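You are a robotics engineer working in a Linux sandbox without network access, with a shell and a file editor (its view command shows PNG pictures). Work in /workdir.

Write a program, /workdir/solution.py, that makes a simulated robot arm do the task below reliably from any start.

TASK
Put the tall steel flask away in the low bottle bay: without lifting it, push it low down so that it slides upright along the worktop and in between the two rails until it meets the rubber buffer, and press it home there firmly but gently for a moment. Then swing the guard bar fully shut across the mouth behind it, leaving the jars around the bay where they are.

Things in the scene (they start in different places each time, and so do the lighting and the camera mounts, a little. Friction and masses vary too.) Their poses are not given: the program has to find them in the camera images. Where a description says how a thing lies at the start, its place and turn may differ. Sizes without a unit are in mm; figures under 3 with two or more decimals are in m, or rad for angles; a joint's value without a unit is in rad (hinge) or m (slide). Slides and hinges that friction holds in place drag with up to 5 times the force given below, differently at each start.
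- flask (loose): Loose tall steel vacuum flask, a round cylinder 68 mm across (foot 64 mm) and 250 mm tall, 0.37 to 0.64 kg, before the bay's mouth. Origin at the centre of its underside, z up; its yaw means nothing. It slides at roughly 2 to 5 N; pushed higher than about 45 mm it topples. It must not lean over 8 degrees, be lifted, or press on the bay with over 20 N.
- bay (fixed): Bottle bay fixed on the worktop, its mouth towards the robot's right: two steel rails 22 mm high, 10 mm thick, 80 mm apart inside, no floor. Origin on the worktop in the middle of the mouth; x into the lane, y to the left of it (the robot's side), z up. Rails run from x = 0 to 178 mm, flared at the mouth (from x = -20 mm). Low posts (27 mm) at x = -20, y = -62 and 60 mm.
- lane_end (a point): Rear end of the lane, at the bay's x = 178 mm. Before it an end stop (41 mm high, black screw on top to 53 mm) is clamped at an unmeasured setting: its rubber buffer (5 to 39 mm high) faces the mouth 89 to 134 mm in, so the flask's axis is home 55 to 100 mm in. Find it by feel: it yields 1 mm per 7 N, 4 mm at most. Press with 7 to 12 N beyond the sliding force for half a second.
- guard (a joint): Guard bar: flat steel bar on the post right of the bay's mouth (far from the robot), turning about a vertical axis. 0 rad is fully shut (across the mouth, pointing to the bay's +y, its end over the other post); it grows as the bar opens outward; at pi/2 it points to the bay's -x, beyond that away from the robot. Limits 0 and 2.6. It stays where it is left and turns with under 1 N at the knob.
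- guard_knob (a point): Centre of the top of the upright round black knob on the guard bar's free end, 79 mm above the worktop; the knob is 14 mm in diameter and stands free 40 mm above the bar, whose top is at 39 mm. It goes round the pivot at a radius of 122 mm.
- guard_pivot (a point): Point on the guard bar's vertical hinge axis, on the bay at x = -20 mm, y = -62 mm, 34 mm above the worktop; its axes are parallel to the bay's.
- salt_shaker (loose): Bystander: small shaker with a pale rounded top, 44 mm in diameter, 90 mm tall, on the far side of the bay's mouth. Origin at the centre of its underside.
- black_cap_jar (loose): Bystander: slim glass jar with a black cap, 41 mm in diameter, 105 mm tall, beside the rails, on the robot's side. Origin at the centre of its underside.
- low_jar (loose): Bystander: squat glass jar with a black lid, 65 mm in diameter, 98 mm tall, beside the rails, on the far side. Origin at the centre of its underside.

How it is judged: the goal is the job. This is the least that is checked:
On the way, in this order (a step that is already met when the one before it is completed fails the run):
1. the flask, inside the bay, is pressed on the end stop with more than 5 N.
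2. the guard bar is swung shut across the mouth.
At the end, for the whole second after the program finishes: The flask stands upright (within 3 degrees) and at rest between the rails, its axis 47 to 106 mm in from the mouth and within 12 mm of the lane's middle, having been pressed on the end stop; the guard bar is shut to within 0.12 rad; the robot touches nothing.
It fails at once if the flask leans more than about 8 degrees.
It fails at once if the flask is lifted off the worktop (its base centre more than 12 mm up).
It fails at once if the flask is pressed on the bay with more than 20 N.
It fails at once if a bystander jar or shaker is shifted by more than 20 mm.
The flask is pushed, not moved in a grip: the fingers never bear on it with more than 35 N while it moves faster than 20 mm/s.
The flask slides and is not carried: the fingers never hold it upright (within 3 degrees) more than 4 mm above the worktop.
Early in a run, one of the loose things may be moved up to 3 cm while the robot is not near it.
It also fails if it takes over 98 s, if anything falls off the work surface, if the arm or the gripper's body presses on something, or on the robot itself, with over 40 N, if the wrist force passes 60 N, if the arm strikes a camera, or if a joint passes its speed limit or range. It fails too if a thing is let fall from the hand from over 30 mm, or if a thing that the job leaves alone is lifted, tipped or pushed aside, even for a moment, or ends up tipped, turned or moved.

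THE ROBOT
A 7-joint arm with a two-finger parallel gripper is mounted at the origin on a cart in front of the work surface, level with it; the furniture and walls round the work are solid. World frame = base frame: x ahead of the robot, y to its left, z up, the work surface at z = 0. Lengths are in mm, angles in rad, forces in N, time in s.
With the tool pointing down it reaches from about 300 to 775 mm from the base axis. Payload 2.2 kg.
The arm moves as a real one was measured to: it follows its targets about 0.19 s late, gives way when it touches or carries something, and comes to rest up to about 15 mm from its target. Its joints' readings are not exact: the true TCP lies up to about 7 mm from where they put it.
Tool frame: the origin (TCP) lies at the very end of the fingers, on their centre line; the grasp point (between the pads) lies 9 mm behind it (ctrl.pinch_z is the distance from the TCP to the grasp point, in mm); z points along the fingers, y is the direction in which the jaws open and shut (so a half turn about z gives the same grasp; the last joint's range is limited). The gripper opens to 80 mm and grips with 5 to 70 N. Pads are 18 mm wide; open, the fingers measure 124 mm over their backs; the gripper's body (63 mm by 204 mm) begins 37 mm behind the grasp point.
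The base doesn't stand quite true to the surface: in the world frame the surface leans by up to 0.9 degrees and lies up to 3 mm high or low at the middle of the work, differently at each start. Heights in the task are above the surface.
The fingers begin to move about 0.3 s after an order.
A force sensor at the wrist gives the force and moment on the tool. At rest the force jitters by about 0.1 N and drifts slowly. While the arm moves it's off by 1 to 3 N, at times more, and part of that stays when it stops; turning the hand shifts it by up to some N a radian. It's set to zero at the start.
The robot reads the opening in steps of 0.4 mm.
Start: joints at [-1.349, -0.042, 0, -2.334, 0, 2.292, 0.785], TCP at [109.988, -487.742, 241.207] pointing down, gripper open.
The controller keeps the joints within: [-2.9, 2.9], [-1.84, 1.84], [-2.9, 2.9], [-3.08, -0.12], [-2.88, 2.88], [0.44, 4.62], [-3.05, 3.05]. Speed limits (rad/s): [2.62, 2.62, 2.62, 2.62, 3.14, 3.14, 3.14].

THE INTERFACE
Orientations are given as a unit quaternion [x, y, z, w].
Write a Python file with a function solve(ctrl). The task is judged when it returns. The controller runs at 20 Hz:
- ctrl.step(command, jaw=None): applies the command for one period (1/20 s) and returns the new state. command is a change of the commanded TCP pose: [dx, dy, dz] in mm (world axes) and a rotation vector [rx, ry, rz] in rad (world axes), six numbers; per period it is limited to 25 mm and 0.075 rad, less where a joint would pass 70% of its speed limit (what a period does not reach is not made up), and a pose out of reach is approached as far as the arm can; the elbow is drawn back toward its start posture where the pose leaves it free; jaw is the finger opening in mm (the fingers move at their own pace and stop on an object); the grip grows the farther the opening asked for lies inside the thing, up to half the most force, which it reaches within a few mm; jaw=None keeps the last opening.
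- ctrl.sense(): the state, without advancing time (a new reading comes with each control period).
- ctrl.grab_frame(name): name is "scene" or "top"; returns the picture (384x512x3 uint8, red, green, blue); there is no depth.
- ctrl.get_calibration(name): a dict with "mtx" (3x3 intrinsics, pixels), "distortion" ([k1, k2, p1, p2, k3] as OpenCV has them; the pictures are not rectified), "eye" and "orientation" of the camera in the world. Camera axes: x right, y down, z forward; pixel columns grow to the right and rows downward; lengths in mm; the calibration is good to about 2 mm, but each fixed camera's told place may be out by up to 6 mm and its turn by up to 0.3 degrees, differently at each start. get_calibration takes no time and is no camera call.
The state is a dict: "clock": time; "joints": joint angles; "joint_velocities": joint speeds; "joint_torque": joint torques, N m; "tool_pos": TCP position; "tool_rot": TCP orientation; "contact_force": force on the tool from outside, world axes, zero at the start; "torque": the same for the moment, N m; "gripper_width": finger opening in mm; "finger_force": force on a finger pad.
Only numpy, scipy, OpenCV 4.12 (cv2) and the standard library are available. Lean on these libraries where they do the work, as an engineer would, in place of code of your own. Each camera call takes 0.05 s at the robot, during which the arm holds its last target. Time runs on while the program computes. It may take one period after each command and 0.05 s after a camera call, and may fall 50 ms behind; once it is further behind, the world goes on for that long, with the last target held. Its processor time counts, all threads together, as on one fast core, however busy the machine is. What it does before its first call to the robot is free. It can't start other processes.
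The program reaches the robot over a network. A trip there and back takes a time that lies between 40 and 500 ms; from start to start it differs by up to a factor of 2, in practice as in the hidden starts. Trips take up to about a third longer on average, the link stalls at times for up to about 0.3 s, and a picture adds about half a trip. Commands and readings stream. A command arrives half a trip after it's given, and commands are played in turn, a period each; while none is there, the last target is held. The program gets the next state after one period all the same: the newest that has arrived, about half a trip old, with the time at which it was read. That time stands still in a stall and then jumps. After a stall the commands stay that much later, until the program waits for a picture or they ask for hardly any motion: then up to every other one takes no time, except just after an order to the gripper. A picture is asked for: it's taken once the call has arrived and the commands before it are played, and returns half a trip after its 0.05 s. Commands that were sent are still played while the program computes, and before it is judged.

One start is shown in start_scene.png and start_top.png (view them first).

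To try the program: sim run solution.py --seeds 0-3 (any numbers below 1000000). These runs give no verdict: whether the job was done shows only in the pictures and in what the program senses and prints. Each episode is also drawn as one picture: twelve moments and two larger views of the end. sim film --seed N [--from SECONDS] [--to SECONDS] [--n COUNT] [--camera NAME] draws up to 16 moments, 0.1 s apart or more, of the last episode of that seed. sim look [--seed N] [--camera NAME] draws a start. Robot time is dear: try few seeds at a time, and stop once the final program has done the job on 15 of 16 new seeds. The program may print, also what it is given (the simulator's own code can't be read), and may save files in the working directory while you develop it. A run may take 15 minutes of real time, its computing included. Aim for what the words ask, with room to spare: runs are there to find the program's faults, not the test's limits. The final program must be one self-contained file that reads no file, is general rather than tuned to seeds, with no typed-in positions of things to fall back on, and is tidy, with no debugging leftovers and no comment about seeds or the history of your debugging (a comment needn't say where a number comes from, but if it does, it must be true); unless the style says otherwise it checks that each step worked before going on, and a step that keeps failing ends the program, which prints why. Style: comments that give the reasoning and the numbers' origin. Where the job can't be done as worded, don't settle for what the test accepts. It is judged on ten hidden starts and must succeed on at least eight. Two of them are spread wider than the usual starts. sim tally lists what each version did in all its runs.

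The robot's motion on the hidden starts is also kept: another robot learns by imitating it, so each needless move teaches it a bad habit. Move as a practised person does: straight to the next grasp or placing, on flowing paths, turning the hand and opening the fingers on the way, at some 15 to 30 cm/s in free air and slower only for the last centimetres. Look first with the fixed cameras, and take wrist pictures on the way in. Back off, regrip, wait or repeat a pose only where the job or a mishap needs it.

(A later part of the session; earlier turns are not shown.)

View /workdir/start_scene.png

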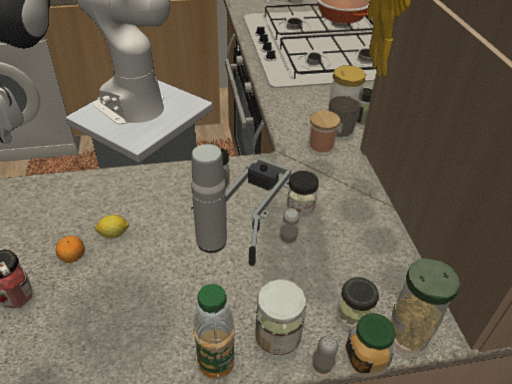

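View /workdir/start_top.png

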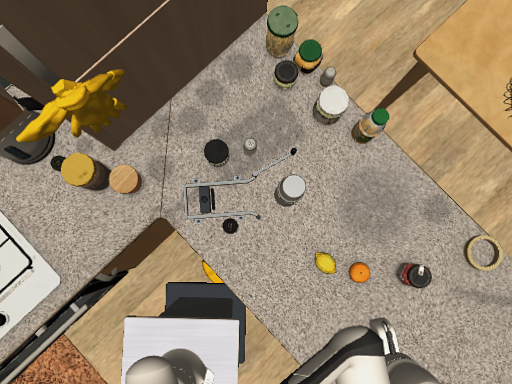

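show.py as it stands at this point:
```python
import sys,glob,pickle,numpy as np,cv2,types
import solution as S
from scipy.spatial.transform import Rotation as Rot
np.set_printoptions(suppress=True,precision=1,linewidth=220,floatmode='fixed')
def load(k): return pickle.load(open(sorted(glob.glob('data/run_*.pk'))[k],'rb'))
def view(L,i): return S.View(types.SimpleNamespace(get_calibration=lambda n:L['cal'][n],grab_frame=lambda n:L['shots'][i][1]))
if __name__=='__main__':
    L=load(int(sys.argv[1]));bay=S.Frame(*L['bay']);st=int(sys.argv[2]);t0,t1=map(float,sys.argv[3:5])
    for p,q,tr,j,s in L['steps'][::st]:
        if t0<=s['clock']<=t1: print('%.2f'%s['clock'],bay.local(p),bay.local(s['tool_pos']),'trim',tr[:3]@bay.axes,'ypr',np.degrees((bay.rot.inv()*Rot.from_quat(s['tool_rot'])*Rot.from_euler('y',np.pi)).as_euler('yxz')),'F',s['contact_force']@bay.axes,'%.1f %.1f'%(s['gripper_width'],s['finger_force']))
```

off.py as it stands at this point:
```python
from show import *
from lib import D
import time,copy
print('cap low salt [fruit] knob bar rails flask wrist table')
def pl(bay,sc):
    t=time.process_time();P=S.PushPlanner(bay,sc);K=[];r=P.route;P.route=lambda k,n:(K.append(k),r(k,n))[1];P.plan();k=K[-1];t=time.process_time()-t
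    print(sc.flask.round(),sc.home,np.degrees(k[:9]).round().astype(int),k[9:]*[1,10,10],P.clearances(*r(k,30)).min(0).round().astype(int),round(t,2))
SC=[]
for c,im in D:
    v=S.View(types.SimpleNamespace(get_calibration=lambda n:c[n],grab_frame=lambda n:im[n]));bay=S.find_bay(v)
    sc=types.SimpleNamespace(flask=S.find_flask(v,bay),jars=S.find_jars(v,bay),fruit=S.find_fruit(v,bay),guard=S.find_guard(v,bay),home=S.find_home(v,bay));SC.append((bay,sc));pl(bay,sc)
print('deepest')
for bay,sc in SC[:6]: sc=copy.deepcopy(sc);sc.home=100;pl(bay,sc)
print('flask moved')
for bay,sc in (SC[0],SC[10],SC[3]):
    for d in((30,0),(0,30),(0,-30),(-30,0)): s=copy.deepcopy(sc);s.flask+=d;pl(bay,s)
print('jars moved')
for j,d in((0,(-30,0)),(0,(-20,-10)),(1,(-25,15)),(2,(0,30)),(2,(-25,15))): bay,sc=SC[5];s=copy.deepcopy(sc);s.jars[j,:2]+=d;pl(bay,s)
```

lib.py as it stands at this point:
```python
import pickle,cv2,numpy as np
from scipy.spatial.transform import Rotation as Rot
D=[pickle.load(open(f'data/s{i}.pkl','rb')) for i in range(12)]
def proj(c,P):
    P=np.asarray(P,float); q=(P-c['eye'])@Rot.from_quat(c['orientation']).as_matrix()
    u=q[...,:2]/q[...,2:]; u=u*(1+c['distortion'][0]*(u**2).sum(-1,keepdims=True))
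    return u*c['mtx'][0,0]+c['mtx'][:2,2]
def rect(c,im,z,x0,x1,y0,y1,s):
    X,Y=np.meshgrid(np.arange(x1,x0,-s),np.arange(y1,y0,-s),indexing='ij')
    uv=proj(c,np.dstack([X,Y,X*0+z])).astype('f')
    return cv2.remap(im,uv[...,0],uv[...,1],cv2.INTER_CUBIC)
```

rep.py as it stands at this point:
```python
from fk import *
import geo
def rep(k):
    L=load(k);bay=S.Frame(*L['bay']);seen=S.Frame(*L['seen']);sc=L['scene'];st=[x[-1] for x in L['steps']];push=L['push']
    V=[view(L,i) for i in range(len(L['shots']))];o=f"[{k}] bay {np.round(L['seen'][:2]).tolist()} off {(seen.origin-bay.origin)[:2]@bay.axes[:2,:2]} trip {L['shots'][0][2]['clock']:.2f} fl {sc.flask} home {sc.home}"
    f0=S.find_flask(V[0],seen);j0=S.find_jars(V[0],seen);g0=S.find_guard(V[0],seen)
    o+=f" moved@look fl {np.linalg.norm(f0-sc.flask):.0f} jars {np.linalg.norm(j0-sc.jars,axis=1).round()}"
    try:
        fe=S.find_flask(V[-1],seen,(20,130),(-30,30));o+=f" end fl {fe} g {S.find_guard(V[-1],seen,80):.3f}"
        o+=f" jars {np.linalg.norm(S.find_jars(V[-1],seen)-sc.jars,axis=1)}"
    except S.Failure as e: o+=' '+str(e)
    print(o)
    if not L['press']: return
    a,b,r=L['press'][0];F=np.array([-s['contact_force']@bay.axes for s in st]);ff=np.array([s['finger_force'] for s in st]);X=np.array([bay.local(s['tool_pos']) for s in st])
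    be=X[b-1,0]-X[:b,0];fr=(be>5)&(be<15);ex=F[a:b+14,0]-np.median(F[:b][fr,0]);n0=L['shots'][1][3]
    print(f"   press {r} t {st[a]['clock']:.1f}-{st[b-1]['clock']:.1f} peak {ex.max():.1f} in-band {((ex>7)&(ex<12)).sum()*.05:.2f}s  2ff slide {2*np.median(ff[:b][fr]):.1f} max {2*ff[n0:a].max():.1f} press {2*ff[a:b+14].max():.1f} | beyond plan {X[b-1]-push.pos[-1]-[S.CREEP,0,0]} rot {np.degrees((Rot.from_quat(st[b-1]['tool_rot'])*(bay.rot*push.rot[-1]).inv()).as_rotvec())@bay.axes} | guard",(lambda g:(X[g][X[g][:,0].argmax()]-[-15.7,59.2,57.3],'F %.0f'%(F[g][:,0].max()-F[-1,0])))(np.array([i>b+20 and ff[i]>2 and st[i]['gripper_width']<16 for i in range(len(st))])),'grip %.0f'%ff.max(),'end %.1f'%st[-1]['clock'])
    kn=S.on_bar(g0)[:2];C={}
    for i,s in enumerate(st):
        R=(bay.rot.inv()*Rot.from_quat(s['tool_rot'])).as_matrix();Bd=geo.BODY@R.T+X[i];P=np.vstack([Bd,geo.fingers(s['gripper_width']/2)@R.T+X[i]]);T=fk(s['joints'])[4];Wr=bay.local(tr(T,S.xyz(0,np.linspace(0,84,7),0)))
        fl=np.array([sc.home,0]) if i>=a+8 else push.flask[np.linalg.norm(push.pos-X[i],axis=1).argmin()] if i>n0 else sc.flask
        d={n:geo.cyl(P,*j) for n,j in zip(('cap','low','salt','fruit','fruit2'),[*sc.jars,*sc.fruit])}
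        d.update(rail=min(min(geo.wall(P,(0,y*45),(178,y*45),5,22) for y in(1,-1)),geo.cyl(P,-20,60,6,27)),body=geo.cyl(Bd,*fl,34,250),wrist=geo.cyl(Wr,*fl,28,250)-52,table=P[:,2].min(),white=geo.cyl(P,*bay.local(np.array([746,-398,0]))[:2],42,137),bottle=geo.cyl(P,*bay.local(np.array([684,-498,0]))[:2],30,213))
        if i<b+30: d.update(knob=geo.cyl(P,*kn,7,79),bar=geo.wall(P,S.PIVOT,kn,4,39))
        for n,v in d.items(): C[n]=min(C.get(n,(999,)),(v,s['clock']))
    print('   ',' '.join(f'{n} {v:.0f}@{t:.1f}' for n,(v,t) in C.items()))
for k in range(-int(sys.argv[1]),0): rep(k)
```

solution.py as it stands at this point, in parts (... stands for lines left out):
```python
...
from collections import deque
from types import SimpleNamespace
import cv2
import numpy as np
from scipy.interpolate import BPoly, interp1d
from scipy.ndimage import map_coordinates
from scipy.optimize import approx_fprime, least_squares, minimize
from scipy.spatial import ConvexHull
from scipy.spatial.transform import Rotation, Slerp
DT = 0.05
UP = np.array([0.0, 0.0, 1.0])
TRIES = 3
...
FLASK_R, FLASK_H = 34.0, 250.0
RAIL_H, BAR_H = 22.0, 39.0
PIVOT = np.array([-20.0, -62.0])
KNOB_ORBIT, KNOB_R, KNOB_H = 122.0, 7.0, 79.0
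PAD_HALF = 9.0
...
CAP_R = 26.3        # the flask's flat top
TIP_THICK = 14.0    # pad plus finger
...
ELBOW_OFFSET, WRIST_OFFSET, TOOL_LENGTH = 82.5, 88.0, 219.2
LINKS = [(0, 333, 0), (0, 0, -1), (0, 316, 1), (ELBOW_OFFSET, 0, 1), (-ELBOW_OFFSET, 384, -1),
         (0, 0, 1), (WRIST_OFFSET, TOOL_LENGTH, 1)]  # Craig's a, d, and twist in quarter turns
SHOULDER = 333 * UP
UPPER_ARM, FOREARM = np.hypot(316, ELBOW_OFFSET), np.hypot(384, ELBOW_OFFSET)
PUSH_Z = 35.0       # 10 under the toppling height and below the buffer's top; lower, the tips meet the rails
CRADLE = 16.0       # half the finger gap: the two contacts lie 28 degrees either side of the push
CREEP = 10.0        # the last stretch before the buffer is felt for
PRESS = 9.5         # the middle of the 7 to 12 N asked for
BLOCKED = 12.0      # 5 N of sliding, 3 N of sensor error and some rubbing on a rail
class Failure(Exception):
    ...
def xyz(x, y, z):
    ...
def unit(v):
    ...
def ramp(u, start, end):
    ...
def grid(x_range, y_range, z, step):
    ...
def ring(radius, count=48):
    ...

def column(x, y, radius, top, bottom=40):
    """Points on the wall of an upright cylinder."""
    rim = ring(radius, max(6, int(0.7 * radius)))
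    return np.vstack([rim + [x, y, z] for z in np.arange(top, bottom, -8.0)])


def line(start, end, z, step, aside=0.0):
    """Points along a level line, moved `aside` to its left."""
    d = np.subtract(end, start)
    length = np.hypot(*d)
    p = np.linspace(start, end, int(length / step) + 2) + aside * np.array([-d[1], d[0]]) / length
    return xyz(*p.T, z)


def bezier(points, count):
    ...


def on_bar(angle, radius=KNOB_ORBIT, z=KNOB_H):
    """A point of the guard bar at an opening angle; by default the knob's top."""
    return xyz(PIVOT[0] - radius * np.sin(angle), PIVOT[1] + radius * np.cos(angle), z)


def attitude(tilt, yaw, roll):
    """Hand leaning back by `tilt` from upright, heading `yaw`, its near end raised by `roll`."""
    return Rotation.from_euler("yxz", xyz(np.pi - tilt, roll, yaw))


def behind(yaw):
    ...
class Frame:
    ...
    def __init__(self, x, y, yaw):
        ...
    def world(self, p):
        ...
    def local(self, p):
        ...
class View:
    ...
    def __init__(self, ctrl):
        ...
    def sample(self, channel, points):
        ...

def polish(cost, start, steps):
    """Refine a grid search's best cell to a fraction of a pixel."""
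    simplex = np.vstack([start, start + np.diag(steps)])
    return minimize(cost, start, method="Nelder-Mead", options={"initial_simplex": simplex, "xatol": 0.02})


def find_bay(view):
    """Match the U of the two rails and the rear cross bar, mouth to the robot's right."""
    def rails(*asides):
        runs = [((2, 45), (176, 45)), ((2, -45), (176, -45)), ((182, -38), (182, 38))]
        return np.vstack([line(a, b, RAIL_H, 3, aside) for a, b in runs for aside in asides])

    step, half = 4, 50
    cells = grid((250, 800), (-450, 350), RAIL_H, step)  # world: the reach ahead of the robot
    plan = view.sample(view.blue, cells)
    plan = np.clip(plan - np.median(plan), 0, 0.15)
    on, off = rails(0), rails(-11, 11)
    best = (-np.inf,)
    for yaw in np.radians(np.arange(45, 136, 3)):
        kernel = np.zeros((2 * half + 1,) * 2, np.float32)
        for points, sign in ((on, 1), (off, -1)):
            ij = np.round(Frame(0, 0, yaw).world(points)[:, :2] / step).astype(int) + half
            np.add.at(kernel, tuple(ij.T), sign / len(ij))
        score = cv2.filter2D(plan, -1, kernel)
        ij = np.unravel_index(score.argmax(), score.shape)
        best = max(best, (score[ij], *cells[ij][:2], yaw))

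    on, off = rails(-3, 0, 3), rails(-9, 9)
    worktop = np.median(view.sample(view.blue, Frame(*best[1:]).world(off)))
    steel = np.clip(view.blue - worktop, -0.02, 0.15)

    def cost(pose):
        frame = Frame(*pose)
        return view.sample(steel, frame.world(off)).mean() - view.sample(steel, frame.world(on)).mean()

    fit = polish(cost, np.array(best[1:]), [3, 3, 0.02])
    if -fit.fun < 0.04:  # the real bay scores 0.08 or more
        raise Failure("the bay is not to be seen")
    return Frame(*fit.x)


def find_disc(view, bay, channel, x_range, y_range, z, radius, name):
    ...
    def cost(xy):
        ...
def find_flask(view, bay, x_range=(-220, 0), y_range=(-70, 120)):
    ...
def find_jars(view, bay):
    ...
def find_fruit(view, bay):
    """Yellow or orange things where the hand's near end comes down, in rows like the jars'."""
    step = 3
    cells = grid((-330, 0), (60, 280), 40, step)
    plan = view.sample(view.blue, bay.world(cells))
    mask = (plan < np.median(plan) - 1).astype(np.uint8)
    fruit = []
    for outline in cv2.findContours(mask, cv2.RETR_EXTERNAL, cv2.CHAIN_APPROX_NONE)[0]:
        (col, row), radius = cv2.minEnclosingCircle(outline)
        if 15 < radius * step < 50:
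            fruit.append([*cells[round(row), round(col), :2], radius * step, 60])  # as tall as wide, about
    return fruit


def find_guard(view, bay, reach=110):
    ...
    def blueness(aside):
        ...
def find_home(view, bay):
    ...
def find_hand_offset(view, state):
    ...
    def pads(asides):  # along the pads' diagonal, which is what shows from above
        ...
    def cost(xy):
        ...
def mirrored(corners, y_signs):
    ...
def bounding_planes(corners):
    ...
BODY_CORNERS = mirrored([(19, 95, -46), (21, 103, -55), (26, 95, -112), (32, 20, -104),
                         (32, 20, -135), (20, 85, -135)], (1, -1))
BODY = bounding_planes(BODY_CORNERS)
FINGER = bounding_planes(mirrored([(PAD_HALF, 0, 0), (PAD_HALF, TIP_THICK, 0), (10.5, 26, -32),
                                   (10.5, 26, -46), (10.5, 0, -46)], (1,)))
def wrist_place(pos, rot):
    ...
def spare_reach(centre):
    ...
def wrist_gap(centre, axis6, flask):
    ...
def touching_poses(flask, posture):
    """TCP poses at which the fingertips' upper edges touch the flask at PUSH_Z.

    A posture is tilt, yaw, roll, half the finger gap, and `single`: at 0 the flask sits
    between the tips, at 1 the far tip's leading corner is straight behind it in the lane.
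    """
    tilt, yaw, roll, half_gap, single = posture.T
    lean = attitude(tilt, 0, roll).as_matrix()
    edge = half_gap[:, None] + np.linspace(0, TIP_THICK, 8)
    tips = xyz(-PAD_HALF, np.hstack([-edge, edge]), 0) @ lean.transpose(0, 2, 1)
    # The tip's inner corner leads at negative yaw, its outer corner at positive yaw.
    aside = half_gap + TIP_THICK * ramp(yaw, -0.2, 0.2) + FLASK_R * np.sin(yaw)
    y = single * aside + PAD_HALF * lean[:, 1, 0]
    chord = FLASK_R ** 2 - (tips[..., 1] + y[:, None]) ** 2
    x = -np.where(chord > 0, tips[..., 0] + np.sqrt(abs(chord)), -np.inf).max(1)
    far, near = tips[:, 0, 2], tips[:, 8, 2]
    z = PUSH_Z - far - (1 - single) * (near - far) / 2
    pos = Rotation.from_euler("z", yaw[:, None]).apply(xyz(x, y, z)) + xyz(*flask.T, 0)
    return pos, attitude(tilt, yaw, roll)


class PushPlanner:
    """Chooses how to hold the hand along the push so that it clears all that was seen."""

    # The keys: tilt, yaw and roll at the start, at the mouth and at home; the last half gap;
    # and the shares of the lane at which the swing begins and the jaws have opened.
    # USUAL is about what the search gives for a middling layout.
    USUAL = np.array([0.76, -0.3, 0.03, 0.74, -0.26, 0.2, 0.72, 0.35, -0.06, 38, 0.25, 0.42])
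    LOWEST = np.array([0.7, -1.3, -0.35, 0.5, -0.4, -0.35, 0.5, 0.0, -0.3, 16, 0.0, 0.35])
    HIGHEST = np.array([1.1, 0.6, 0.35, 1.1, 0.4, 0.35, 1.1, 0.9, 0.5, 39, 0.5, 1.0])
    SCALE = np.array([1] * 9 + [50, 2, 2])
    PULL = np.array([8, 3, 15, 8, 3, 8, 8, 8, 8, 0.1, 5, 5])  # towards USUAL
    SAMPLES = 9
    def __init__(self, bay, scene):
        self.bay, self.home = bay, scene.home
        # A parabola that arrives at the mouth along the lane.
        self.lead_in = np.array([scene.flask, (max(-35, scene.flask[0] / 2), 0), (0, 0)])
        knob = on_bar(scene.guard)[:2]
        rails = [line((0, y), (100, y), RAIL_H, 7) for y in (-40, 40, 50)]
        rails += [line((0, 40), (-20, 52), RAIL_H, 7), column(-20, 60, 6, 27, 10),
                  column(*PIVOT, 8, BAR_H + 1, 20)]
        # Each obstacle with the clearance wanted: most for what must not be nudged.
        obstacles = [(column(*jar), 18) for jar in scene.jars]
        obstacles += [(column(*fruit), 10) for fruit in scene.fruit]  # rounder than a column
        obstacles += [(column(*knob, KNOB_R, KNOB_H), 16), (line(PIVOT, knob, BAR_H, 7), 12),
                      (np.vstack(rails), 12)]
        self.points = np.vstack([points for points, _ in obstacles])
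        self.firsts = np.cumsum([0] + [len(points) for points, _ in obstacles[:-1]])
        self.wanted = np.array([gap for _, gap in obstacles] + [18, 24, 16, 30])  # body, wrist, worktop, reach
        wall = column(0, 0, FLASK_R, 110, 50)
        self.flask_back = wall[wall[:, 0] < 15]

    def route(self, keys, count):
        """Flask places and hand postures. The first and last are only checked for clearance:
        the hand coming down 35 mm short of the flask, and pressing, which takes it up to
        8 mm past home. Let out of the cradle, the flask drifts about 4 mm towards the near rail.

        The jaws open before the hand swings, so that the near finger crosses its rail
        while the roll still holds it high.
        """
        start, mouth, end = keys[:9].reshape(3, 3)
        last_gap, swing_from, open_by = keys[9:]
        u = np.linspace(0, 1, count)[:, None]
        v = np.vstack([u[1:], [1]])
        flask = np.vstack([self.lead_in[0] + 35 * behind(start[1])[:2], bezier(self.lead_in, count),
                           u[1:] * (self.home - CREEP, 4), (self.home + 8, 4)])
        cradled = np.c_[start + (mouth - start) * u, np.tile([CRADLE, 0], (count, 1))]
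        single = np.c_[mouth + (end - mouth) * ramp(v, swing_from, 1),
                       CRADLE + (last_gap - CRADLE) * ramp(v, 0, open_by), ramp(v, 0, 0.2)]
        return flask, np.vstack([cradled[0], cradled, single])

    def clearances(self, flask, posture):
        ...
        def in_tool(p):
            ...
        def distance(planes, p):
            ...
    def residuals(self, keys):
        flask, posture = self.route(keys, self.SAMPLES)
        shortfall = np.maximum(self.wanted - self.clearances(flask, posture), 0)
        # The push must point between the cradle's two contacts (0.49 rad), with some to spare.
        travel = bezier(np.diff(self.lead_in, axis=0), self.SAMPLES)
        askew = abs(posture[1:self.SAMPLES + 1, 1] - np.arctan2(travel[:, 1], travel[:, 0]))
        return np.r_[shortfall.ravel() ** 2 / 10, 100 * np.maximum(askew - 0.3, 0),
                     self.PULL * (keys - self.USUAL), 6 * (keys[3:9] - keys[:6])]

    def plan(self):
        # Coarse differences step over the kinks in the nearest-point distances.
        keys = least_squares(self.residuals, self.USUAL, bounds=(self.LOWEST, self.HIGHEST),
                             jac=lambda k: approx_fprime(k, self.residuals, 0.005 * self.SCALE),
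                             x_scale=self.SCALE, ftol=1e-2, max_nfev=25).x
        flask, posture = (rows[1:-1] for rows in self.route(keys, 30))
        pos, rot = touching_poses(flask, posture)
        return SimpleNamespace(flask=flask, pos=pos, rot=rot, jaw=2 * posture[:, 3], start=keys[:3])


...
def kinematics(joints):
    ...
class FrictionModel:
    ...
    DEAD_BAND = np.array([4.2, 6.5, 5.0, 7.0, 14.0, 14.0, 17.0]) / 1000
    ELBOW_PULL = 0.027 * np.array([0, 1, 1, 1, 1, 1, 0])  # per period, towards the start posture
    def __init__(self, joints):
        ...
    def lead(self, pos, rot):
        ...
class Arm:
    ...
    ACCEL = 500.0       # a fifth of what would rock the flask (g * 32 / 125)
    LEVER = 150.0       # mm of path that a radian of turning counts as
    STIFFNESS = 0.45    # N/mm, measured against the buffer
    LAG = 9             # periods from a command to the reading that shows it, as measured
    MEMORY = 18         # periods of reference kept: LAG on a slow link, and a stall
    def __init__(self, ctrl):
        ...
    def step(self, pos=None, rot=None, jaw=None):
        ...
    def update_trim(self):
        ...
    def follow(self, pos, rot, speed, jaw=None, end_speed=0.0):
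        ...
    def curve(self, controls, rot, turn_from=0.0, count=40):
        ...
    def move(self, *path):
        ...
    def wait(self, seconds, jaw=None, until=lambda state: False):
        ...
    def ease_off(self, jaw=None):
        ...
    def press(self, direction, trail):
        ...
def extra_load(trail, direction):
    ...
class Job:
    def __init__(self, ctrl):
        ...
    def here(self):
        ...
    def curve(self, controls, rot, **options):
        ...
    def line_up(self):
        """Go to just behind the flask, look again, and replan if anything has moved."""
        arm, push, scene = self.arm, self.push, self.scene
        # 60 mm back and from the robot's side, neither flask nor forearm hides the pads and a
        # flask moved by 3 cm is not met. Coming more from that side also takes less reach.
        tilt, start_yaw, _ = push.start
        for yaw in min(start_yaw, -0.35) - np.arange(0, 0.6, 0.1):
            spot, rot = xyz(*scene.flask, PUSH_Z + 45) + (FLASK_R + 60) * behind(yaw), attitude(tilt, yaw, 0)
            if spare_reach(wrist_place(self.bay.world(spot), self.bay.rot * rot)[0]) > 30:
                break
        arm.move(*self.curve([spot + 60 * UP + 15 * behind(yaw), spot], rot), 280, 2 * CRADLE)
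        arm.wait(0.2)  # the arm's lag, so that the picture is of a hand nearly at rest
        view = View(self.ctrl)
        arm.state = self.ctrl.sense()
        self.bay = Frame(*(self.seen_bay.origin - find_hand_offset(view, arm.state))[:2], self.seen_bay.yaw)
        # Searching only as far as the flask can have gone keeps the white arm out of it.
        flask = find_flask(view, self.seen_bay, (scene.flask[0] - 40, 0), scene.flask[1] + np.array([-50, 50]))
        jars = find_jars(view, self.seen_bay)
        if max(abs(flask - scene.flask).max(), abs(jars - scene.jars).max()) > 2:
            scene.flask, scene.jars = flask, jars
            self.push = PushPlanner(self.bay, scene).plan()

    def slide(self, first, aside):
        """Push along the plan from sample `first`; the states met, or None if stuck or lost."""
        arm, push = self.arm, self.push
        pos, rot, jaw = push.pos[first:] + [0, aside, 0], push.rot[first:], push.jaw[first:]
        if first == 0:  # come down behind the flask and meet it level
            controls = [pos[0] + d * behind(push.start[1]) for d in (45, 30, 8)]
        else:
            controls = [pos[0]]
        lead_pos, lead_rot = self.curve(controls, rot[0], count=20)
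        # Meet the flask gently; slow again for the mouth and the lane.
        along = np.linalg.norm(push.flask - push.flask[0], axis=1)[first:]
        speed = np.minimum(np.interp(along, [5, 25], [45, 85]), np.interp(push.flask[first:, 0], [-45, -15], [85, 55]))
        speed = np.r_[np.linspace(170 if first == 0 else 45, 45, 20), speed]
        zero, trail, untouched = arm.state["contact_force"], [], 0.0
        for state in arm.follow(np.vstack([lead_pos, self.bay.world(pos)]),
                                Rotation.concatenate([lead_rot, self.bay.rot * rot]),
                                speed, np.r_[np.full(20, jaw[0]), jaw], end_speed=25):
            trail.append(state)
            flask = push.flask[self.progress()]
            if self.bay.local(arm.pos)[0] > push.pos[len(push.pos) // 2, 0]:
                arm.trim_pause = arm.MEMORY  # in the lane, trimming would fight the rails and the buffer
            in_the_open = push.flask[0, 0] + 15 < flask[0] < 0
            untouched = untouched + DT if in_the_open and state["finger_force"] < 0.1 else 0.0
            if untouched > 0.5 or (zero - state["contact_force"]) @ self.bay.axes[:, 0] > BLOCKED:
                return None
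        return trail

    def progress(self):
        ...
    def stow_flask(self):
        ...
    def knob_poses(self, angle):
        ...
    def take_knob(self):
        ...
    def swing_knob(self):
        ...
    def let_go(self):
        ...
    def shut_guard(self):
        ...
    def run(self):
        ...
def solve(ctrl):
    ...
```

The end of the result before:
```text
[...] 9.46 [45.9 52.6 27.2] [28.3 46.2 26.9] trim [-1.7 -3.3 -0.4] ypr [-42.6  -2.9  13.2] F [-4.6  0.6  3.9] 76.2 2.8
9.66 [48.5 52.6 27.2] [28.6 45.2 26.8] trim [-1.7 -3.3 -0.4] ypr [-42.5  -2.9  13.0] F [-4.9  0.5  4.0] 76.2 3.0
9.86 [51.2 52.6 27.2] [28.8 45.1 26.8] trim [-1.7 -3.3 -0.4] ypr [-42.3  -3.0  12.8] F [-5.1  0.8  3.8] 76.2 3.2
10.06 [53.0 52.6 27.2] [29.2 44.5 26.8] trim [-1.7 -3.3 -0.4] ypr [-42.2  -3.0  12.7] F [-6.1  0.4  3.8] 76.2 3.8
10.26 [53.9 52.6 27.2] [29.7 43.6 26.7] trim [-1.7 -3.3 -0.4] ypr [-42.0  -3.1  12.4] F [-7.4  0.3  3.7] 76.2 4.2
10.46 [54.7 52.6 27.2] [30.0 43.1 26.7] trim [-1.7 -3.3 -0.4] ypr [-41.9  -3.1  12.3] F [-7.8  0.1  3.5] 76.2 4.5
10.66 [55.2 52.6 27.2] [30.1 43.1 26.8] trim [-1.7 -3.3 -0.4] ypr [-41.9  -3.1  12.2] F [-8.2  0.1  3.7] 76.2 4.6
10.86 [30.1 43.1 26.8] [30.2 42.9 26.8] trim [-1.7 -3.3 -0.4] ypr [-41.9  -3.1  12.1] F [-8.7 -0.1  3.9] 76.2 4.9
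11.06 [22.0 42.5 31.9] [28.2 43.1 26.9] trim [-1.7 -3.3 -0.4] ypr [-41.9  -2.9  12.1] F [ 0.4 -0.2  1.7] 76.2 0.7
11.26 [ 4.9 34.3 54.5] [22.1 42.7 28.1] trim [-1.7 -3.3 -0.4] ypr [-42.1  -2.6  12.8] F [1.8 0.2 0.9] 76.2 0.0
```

```bash
cd /workdir; cat > ident3.py <<'E'
from show import *
np.set_printoptions(precision=1)
Wt=np.repeat([1,200],3)
def prep(k):
    L=load(k);st=L['steps'];fm=S.FrictionModel(st[0][-1]['joints']);C=[];Dn=[]
    for p,q,t,j,s in st:
        l=t+fm.lead(p,Rot.from_quat(q));C.append((p+l[:3],Rot.from_rotvec(l[3:])*Rot.from_quat(q)));Dn.append(fm.direction.copy())
    return L,st,C,np.array(Dn)
if __name__=='__main__':
  for k in range(-6,0):
    L,st,C,Dn=prep(k);n0=L['shots'][1][3];n1=L['press'][0][0]+12;best=[]
    idx=[i for i in range(n0+16,n1) if st[i][-1]['clock']>st[i-1][-1]['clock']];Js={i:S.kinematics(st[i][-1]['joints'])[2] for i in idx}
    for lag in range(6,14):
        A=[];b=[]
        for i in idx:
            s=st[i][-1];J=Js[i];e=np.r_[C[i-lag][0]-s['tool_pos'],(C[i-lag][1]*Rot.from_quat(s['tool_rot']).inv()).as_rotvec()]
            A.append(Wt[:,None]*np.c_[J*np.tanh(s['joint_velocities']/.004),np.eye(6)[:,:3]]);b.append(Wt*e)
        A=np.vstack(A);b=np.concatenate(b);x=np.linalg.lstsq(A,b,rcond=None)[0];best.append((np.std(A@x-b),lag,x))
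    r,lag,x=min(best,key=lambda t:t[0]);V=np.array([st[i][-1]['joint_velocities'] for i in idx]);d=Dn[np.array(idx)-lag]
    print(k,lag,round(r,2),x[:7]*1000,x[7:],'wrong',((V*d<0)&(abs(V)>.004)).mean(0)*100,'stuck',(abs(V)<.004).mean(0)*100)
  L,st,C,Dn=prep(-2)
  for i in range(62,125,3): print(st[i][-1]['clock'],Dn[i-8],(st[i][-1]['joint_velocities']*1000).round().astype(int))
E
OMP_NUM_THREADS=1 python3 ident3.py
```

```text
-6 7 1.93 [ 0.8  7.6  4.5  8.5  8.0 10.5  9.5] [ 1.8 -0.5  1.0] wrong [0.0 0.0 0.0 1.0 0.0 0.0 0.0] stuck [19.6 54.6  8.2 38.1 32.0 46.4 11.3]
-5 9 2.26 [ 1.0  4.1 -0.1  6.7  8.3 10.0  9.6] [0.6 1.9 4.6] wrong [0.0 1.1 0.0 1.1 2.2 5.5 0.0] stuck [39.6 35.2 25.3 19.8 28.6 44.0  9.9]
-4 13 3.52 [ 2.2 -1.4  1.3  8.3 11.9 19.4 13.2] [0.4 0.7 7.7] wrong [1.0 1.0 1.0 1.0 1.0 0.0 4.1] stuck [20.4 28.6 40.8 21.4 35.7 30.6  6.1]
-3 9 2.15 [ 0.1  2.9  1.1  5.3  8.4 14.0  5.3] [2.0 0.7 1.1] wrong [0.0 0.0 0.0 0.8 0.8 0.8 0.8] stuck [ 9.9 49.6 18.2 38.8 19.8 32.2  9.1]
-2 8 2.2 [-0.9  9.2  2.3  9.6  6.9  8.3 10.4] [0.3 1.4 3.9] wrong [1.0 0.0 0.0 1.0 1.9 0.0 1.9] stuck [29.8 42.3 45.2 29.8 16.3 25.0  8.7]
-1 9 2.82 [ 5.8  5.1 -2.1  9.2 15.6 18.2 16.7] [2.3 0.6 1.9] wrong [0.0 1.1 0.0 3.4 3.4 0.0 1.1] stuck [21.8 51.7 28.7 49.4 34.5 43.7  5.7]
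4.25 [ 1.0  0.9 -0.5  0.5 -1.0 -1.0  1.0] [140   0   0  -1  -2  -5  98]
4.4 [ 1.0 -0.6  1.0 -1.0  0.0  0.5  1.0] [40  1 11 -1 -1 -3 53]
4.55 [ 1.0 -1.0  1.0 -1.0  1.0  1.0  1.0] [ 6  0 28  3  0  1 39]
4.7 [ 1.0 -1.0  1.0 -1.0  1.0  1.0  1.0] [  0  -2  33 -30   0   7  28]
4.85 [ 1.0 -1.0  1.0 -1.0  1.0  1.0  1.0] [   9  -52   57 -125   64   89   28]
5.0 [ 1.0 -1.0  1.0 -1.0  1.0  1.0  1.0] [  30  -92   72 -205  104  160   33]
5.15 [ 1.0 -1.0  1.0 -1.0  1.0  1.0  1.0] [  41 -111   76 -242  123  187   30]
5.3 [ 1.0 -1.0  1.0 -1.0  1.0  1.0  1.0] [  36 -117   78 -252  136  197   19]
5.45 [ 1.0 -1.0  1.0 -1.0  1.0  1.0  1.0] [  26 -113   82 -248  151  212   12]
5.6 [ 1.0 -1.0  1.0 -1.0  1.0  1.0  1.0] [  18 -110   82 -246  154  207    1]
5.7417 [ 1.0 -1.0  1.0 -1.0  1.0  1.0  0.9] [   2 -106   95 -230  128  197   -1]
5.9 [ 1.0 -1.0  1.0 -1.0  1.0  1.0 -0.2] [   1  -92   82 -208  132  179  -48]
6.05 [ 1.0 -1.0  1.0 -1.0  1.0  1.0 -1.0] [   0  -87   62 -196  145  164  -44]
6.2 [ 0.9 -1.0  1.0 -1.0  1.0  1.0 -1.0] [  -1  -87   49 -194  162  161  -54]
6.35 [ 0.2 -1.0  1.0 -1.0  1.0  1.0 -1.0] [   0 -100   29 -191   94   93  -43]
6.5 [-0.2 -1.0  1.0 -1.0  1.0  1.0 -1.0] [  -1 -118    1 -188   76   71  -57]
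6.65 [-1.0 -1.0  1.0 -1.0  1.0  1.0 -1.0] [   1 -127    0 -194   65   52  -63]
6.8 [-1.0 -1.0  1.0 -1.0  1.0  1.0 -1.0] [  -1 -120    1 -190   55   45  -92]
6.95 [-1.0 -1.0  1.0 -1.0  1.0  1.0 -1.0] [   1  -82   23 -142   -2    0 -263]
7.1 [-0.3 -1.0  1.0 -1.0 -0.5  0.0 -1.0] [  -1  -24   59  -84 -113   -1 -253]
7.25 [ 1.0 -0.4  1.0 -0.7 -1.0 -1.0 -1.0] [  29   -1   22  -16 -114   -1 -237]
```

```bash
cd /workdir; python3 - <<'E'
s=open('solution.py').read()
def R(a,b):
    global s
    assert s.count(a)==1,(s.count(a),a); s=s.replace(a,b)
def between(a,b,new):
    global s
    i=s.index(a);j=s.index(b,i);s=s[:i]+new+s[j:]
between("def find_bay","    step, half = 4, 50",'''def find_bay(view):
    """Match the bay's steel, mouth to the robot's right: first its U, then rails and screw tabs.

    The cross bar and the tabs are placed as measured in the pictures. The cross bar is left
    out of the fine fit because the end stop can stand right against it.
    """
    sides = [((2, y), (176, y)) for y in (45, -45)]
    cross_bar = [((182, -38), (182, 38))]
    tabs = [((x, y - 3), (x, y + 3)) for x in (30, 150) for y in (58, -58)]

    def along(runs, z, *asides):
        return np.vstack([line(a, b, z, 3, aside) for a, b in runs for aside in asides])

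''')
R("on, off = rails(0), rails(-11, 11)","on, off = along(sides + cross_bar, RAIL_H, 0), along(sides + cross_bar, RAIL_H, -11, 11)")
R("    on, off = rails(-3, 0, 3), rails(-9, 9)\n","""    on = np.vstack([along(sides, RAIL_H, -3, 0, 3), along(tabs, 3, -9, -7, -5, 5, 7, 9)])
    off = np.vstack([along(sides, RAIL_H, -9, 9), along(tabs, 3, -15, -13, 13, 15)])
""")
R('''        obstacles += [(column(*fruit), 10) for fruit in scene.fruit]  # rounder than a column
''','''        obstacles += [(dome(*fruit), 18) for fruit in scene.fruit]
''')
R("radius * step, 60])  # as tall as wide, about","radius * step])")
R("in rows like the jars'.","as x, y and radius.")
R('''def line(start''','''def dome(x, y, radius):
    """Points on the upper half of a fruit, which is about 60 mm tall."""
    return np.vstack([ring(radius * np.cos(a), 16) + [x, y, 30 + 30 * np.sin(a)] for a in (0, 0.5, 0.9, 1.3)])


def line(start''')
R("KNOB_R, KNOB_H), 16)","KNOB_R, KNOB_H), 18)")
R("tilt, start_yaw, _ = push.start","tilt, start_yaw, roll = push.start");R("attitude(tilt, yaw, 0)","attitude(tilt, yaw, roll)")
R("(45, 30, 8)","(38, 26, 7)");R("+ 35 * behind","+ 28 * behind");R("35 mm short of","28 mm short of")
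R("    # USUAL is about what the search gives for a middling layout.","    # USUAL is about what the search gives for a middling layout, with home 78 mm in.")
R('''        self.bay, self.home = bay, scene.home
''','''        self.bay, self.home = bay, scene.home
        self.usual = self.USUAL.copy()
        self.usual[7] += 0.007 * (self.home - 78)  # the deeper home is, the farther the hand must swing
''')
R("(keys - self.USUAL)","(keys - self.usual)");R("self.residuals, self.USUAL,","self.residuals, self.usual,");R("ftol=1e-2, max_nfev=25","ftol=2e-3, max_nfev=25")
open('solution.py','w').write(s)
s=open('rep.py').read().replace("[*sc.jars,*sc.fruit]","[*sc.jars,*[(f[0],f[1],f[2]*.8,55) for f in sc.fruit]]");open('rep.py','w').write(s)
E
OMP_NUM_THREADS=1 python3 off.py
mkdir -p looks; for i in $(seq 1000 1119); do sim look --seed $i --camera top >/dev/null && mv pics/look_$i.png looks/; done; ls looks | wc -l
```

```bash
cd /workdir; cat > stress.py <<'E'
from show import *
from lib import D
import time
c=dict(D[0][0]['top']);c['eye']=np.mean([d[0]['top']['eye'] for d in D],0);c['orientation']=Rot.from_quat([d[0]['top']['orientation'] for d in D]).mean().as_quat()
rows=[];fs=sorted(glob.glob('looks/*.png'))
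for f in fs:
    im=cv2.imread(f)[:,:,::-1];v=S.View(types.SimpleNamespace(get_calibration=lambda n:c,grab_frame=lambda n:im))
    try:
        bay=S.find_bay(v);sc=types.SimpleNamespace(flask=S.find_flask(v,bay),jars=S.find_jars(v,bay),fruit=S.find_fruit(v,bay),guard=S.find_guard(v,bay),home=S.find_home(v,bay))
    except S.Failure as e: print(f,e);rows.append([np.nan]*25);continue
    t=time.process_time();P=S.PushPlanner(bay,sc);K=[];r=P.route;P.route=lambda k,n:(K.append(k),r(k,n))[1];P.plan();k=K[-1];t=time.process_time()-t
    g=P.clearances(*r(k,30)).min(0);n=len(sc.fruit)
    rows.append([*bay.origin[:2],np.degrees(bay.yaw),*sc.flask,*sc.jars[:,:2].ravel(),sc.guard*10,sc.home,*g[:3],min(g[3:3+n],default=99),*g[3+n:],t*10])
A=np.array(rows)
for n,a in zip('bx by yaw fx fy capx capy lowx lowy saltx salty g home |cap low salt fruit knob bar rails body wrist table reach t'.split(),A.T):
    i=np.argsort(a);print(n,a[i[:3]],np.nanmedian(a).round(1),a[i[-3:]],fs[i[0]][-8:-4],fs[i[-1]][-8:-4])
E
OMP_NUM_THREADS=1 python3 stress.py
```

```text
cap low salt [fruit] knob bar rails flask wrist table
[-101.0   50.0] 57.0 [ 45 -28   2  42 -18  13  42   7   2] [38.6  3.2  4.2] [ 16  61  40  50  15   8   6  19  22  17 210] 0.34
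[-124.0   21.0] 89.5 [ 45 -31   3  42 -18  13  42  27  -6] [38.9  2.5  4.2] [ 14  30  54  16  83  15   8   7  20  22  14 169] 0.19
[-114.0   42.0] 71.5 [ 44 -18   4  42 -17  15  43  18  -5] [38.3  2.5  4.2] [ 15  46  42  78  57  17   9   8  20  23  15 215] 0.18
[-134.0   28.0] 55.5 [ 43 -11   4  42 -12  14  43   9   1] [38.6  2.5  5.2] [16 49 61 16 30 20 10  8 20 23 16 64] 0.22
[-108.0   20.0] 88.0 [ 44 -14   4  42 -13  15  41  26  -6] [39.0  2.6  4.1] [ 15  33  40 102  67  21  10   8  19  23  14 187] 0.16
[-90.0  33.0] 84.0 [ 45 -26   0  42 -18  12  42  26  -6] [39.0  2.2  4.0] [ 15  36  42  49 121  15   8   6  19  22  14 162] 0.14
[-139.0   21.0] 81.0 [ 45 -29   2  42 -18  14  42  23  -5] [38.8  2.4  4.1] [ 15  39  32  23  80  15   9   7  19  22  15 178] 0.16
[-127.0   51.0] 65.5 [ 45 -29   2  42 -18  13  43  13  -5] [39.0  2.5  4.0] [ 15  52  53  31  15   8   6  19  22  15 197] 0.14
[-108.0   23.0] 73.0 [ 43 -22   5  42 -17  15  43  16  -5] [39.0  2.5  4.2] [ 15  49  54  16  81  19  10   8  20  23  15 151] 0.16
[-102.0   49.0] 68.5 [ 44 -19   3  42 -12  13  43  19  -5] [36.9  2.8  4.5] [ 15  40  45  55  22   9   7  20  23  15 189] 0.17
[-116.0    5.0] 66.0 [ 45 -15   3  42 -12  13  42  14  -2] [38.2  2.5  4.3] [ 16  40  43  45 100  16   9   7  20  22  16 120] 0.19
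[-130.0   53.0] 100.0 [ 43 -27   2  43 -18  13  40  30  -6] [39.0  2.1  3.9] [ 12  26  42  32  33  16   8   6  17  21  14 273] 0.17
deepest
[-101.0   50.0] 100 [ 44 -28   2  42 -18  13  39  29  -6] [39.0  2.2  3.9] [ 13  30  28  51  15   8   6  17  22  14 210] 0.21
[-124.0   21.0] 100 [ 43 -31   1  42 -16  11  41  30  -7] [39.0  2.5  4.1] [ 11  24  54  16  85  15   8   5  18  21  13 177] 0.14
[-114.0   42.0] 100 [ 44 -18   3  44 -17  15  39  30  -7] [39.0  2.0  4.1] [ 10  27  36  78  58  17   9   6  16  22  12 214] 0.18
[-134.0   28.0] 100 [ 43 -11   4  44 -13  14  40  30  -6] [39.0  1.4  3.6] [12 20 44 16 30 20  9  6 17 22 14 63] 0.19
[-108.0   20.0] 100 [ 44 -14   4  43 -13  14  39  30  -6] [39.0  2.2  4.2] [ 12  25  39 103  67  21   9   7  17  22  13 187] 0.17
[-90.0  33.0] 100 [ 44 -30   2  43 -18  13  39  33  -6] [39.0  1.7  3.7] [  9  25  40  56 124  15   8   3  16  22  14 161] 0.23
flask moved
[-71.0  50.0] 57.0 [ 45 -36   3  42 -18  13  42   7   0] [36.5  2.9  4.4] [ 16  60  39  66  15   8   7  20  22  16 209] 0.29
[-101.0   80.0] 57.0 [ 45 -33   3  42 -18  13  42   7   0] [35.4  2.9  4.2] [ 16  59  39  38  15   8   6  20  22  17 209] 0.18
[-101.0   20.0] 57.0 [ 45 -33   1  42 -18  13  42   6   0] [37.6  2.7  4.3] [ 16  61  40  62  15   8   7  20  22  16 209] 0.26
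[-131.0   50.0] 57.0 [ 45 -31   2  42 -18  13  42   6   2] [38.9  2.5  4.3] [ 16  61  41  32  15   8   6  20  22  17 210] 0.18
[-86.0   5.0] 66.0 [ 45 -14   3  42 -12  13  42  12  -2] [39.0  2.5  4.6] [ 16  41  44  56 122  16   9   7  20  22  16 132] 0.13
[-116.0   35.0] 66.0 [ 45 -13   3  42 -12  13  42  12  -2] [39.0  2.5  4.6] [ 16  41  44  24  86  21   9   7  20  22  16 134] 0.15
[-116.0  -25.0] 66.0 [ 45  -1 -20  43 -12   8  41  11  -4] [38.8  3.7  4.5] [ 16  42  45  73 112  10  14   4  20  22  13  93] 0.23
[-146.0    5.0] 66.0 [ 45 -15   3  42 -12  13  42  12  -3] [39.0  2.5  4.5] [ 16  41  44  36  81  16   9   7  20  22  16 101] 0.18
[-104.0   28.0] 55.5 [ 43  -7   5  42 -13  14  43   8   1] [39.0  2.6  4.3] [16 49 61 16 46 19 10  9 20 23 16 76] 0.37
[-134.0   58.0] 55.5 [ 41 -13  12  42 -13  14  43   8  -2] [36.2  2.5  3.9] [16 49 60 15 27 21 10  9 19 23 16 71] 0.21
[-134.0   -2.0] 55.5 [ 44 -14   3  42 -13  14  43   8   1] [39.0  2.5  4.2] [16 49 61 28 52 17 10  9 20 23 16 56] 0.15
[-164.0   28.0] 55.5 [ 43 -14   3  42 -13  14  43   9   1] [38.7  2.5  4.2] [16 49 61 16 20 21 10  9 20 23 16 50] 0.13
jars moved
[-90.0  33.0] 84.0 [ 48 -44   1  43 -10   2  51  34  -8] [39.0  0.1  5.4] [  7  28  28  53 114   9   8  -1  20  21   9 115] 0.22
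[-90.0  33.0] 84.0 [ 46 -29  -2  42 -14   9  42  25 -10] [38.9  0.8  5.1] [  4  39  48  49 120  12   5   2  19  21   8 159] 0.17
[-90.0  33.0] 84.0 [ 45 -28   1  42 -18  12  42  25  -6] [38.7  2.4  5.2] [ 14  14  44  52 122  15   8   6  20  22  13 162] 0.17
[-90.0  33.0] 84.0 [ 45 -26   0  42 -18  12  42  26  -6] [38.9  2.2  4.0] [ 14  37  15  49 121  15   8   6  20  21  13 162] 0.2
[-90.0  33.0] 84.0 [ 45 -26   0  42 -18  12  42  26  -6] [39.0  2.2  4.0] [ 15  36  29  49 121  15   8   6  19  22  14 162] 0.15
0
mv: cannot stat 'pics/look_1000.png': No such file or directory
mv: cannot stat 'pics/look_1001.png': No such file or directory
mv: cannot stat 'pics/look_1002.png': No such file or directory
mv: cannot stat 'pics/look_1003.png': No such file or directory
mv: cannot stat 'pics/look_1004.png': No such file or directory
mv: cannot stat 'pics/look_1005.png': No such file or directory
mv: cannot stat 'pics/look_1006.png': No such file or directory
mv: cannot stat 'pics/look_1007.png': No such file or directory
mv: cannot stat 'pics/look_1008.png': No such file or directory
mv: cannot stat 'pics/look_1009.png': No such file or directory
mv: cannot stat 'pics/look_1010.png': No such file or directory
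mv: cannot stat 'pics/look_1011.png': No such file or directory
mv: cannot stat 'pics/look_1012.png': No such file or directory
mv: cannot stat 'pics/look_1013.png': No such file or directory
mv: cannot stat 'pics/look_1014.png': No such file or directory
mv: cannot stat 'pics/look_1015.png': No such file or directory
mv: cannot stat 'pics/look_1016.png': No such file or directory
mv: cannot stat 'pics/look_1017.png': No such file or directory
mv: cannot stat 'pics/look_1018.png': No such file or directory
mv: cannot stat 'pics/look_1019.png': No such file or directory
mv: cannot stat 'pics/look_1020.png': No such file or directory
mv: cannot stat 'pics/look_1021.png': No such file or directory
mv: cannot stat 'pics/look_1022.png': No such file or directory
mv: cannot stat 'pics/look_1023.png': No such file or directory
mv: cannot stat 'pics/look_1024.png': No such file or directory
mv: cannot stat 'pics/look_1025.png': No such file or directory
mv: cannot stat 'pics/look_1026.png': No such file or directory
mv: cannot stat 'pics/look_1027.png': No such file or directory
mv: cannot stat 'pics/look_1028.png': No such file or directory
mv: cannot stat 'pics/look_1029.png': No such file or directory
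mv: cannot stat 'pics/look_1030.png': No such file or directory
mv: cannot stat 'pics/look_1031.png': No such file or directory
mv: cannot stat 'pics/look_1032.png': No such file or directory
mv: cannot stat 'pics/look_1033.png': No such file or directory
mv: cannot stat 'pics/look_1034.png': No such file or directory
mv: cannot stat 'pics/look_1035.png': No such file or directory
mv: cannot stat 'pics/look_1036.png': No such file or directory
mv: cannot stat 'pics/look_1037.png': No such file or directory
mv: cannot stat 'pics/look_1038.png': No such file or directory
mv: cannot stat 'pics/look_1039.png': No such file or directory
mv: cannot stat 'pics/look_1040.png': No such file or directory
mv: cannot stat 'pics/look_1041.png': No such file or directory
mv: cannot stat 'pics/look_1042.png': No such file or directory
mv: cannot stat 'pics/look_1043.png': No such file or directory
mv: cannot stat 'pics/look_1044.png': No such file or directory
mv: cannot stat 'pics/look_1045.png': No such file or directory
mv: cannot stat 'pics/look_1046.png': No such file or directory
mv: cannot stat 'pics/look_1047.png': No such file or directory
mv: cannot stat 'pics/look_1048.png': No such file or directory
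mv: cannot stat 'pics/look_1049.png': No such file or directory
mv: cannot stat 'pics/look_1050.png': No such file or directory
mv: cannot stat 'pics/look_1051.png': No such file or directory
mv: cannot stat 'pics/look_1052.png': No such file or directory
mv: cannot stat 'pics/look_1053.png': No such file or directory
mv: cannot stat 'pics/look_1054.png': No such file or directory
mv: cannot stat 'pics/look_1055.png': No such file or directory
mv: cannot stat 'pics/look_1056.png': No such file or directory
mv: cannot stat 'pics/look_1057.png': No such file or directory
mv: cannot stat 'pics/look_1058.png': No such file or directory
mv: cannot stat 'pics/look_1059.png': No such file or directory
mv: cannot stat 'pics/look_1060.png': No such file or directory
mv: cannot stat 'pics/look_1061.png': No such file or directory
mv: cannot stat 'pics/look_1062.png': No such file or directory
mv: cannot stat 'pics/look_1063.png': No such file or directory
mv: cannot stat 'pics/look_1064.png': No such file or directory
mv: cannot stat 'pics/look_1065.png': No such file or directory
mv: cannot stat 'pics/look_1066.png': No such file or directory
mv: cannot stat 'pics/look_1067.png': No such file or directory
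mv: cannot stat 'pics/look_1068.png': No such file or directory
mv: cannot stat 'pics/look_1069.png': No such file or directory
mv: cannot stat 'pics/look_1070.png': No such file or directory
mv: cannot stat 'pics/look_1071.png': No such file or directory
mv: cannot stat 'pics/look_1072.png': No such file or directory
mv: cannot stat 'pics/look_1073.png': No such file or directory
mv: cannot stat 'pics/look_1074.png': No such file or directory
mv: cannot stat 'pics/look_1075.png': No such file or directory
mv: cannot stat 'pics/look_1076.png': No such file or directory
mv: cannot stat 'pics/look_1077.png': No such file or directory
mv: cannot stat 'pics/look_1078.png': No such file or directory
mv: cannot stat 'pics/look_1079.png': No such file or directory
mv: cannot stat 'pics/look_1080.png': No such file or directory
mv: cannot stat 'pics/look_1081.png': No such file or directory
mv: cannot stat 'pics/look_1082.png': No such file or directory
mv: cannot stat 'pics/look_1083.png': No such file or directory
mv: cannot stat 'pics/look_1084.png': No such file or directory
mv: cannot stat 'pics/look_1085.png': No such file or directory
mv: cannot stat 'pics/look_1086.png': No such file or directory
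mv: cannot stat 'pics/look_1087.png': No such file or directory
mv: cannot stat 'pics/look_1088.png': No such file or directory
mv: cannot stat 'pics/look_1089.png': No such file or directory
mv: cannot stat 'pics/look_1090.png': No such file or directory
mv: cannot stat 'pics/look_1091.png': No such file or directory
mv: cannot stat 'pics/look_1092.png': No such file or directory
mv: cannot stat 'pics/look_1093.png': No such file or directory
mv: cannot stat 'pics/look_1094.png': No such file or directory
mv: cannot stat 'pics/look_1095.png': No such file or directory
mv: cannot stat 'pics/look_1096.png': No such file or directory
mv: cannot stat 'pics/look_1097.png': No such file or directory
mv: cannot stat 'pics/look_1098.png': No such file or directory
mv: cannot stat 'pics/look_1099.png': No such file or directory
mv: cannot stat 'pics/look_1100.png': No such file or directory
mv: cannot stat 'pics/look_1101.png': No such file or directory
mv: cannot stat 'pics/look_1102.png': No such file or directory
mv: cannot stat 'pics/look_1103.png': No such file or directory
mv: cannot stat 'pics/look_1104.png': No such file or directory
mv: cannot stat 'pics/look_1105.png': No such file or directory
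mv: cannot stat 'pics/look_1106.png': No such file or directory
mv: cannot stat 'pics/look_1107.png': No such file or directory
mv: cannot stat 'pics/look_1108.png': No such file or directory
mv: cannot stat 'pics/look_1109.png': No such file or directory
mv: cannot stat 'pics/look_1110.png': No such file or directory
mv: cannot stat 'pics/look_1111.png': No such file or directory
mv: cannot stat 'pics/look_1112.png': No such file or directory
mv: cannot stat 'pics/look_1113.png': No such file or directory
mv: cannot stat 'pics/look_1114.png': No such file or directory
mv: cannot stat 'pics/look_1115.png': No such file or directory
mv: cannot stat 'pics/look_1116.png': No such file or directory
mv: cannot stat 'pics/look_1117.png': No such file or directory
mv: cannot stat 'pics/look_1118.png': No such file or directory
mv: cannot stat 'pics/look_1119.png': No such file or directory
```

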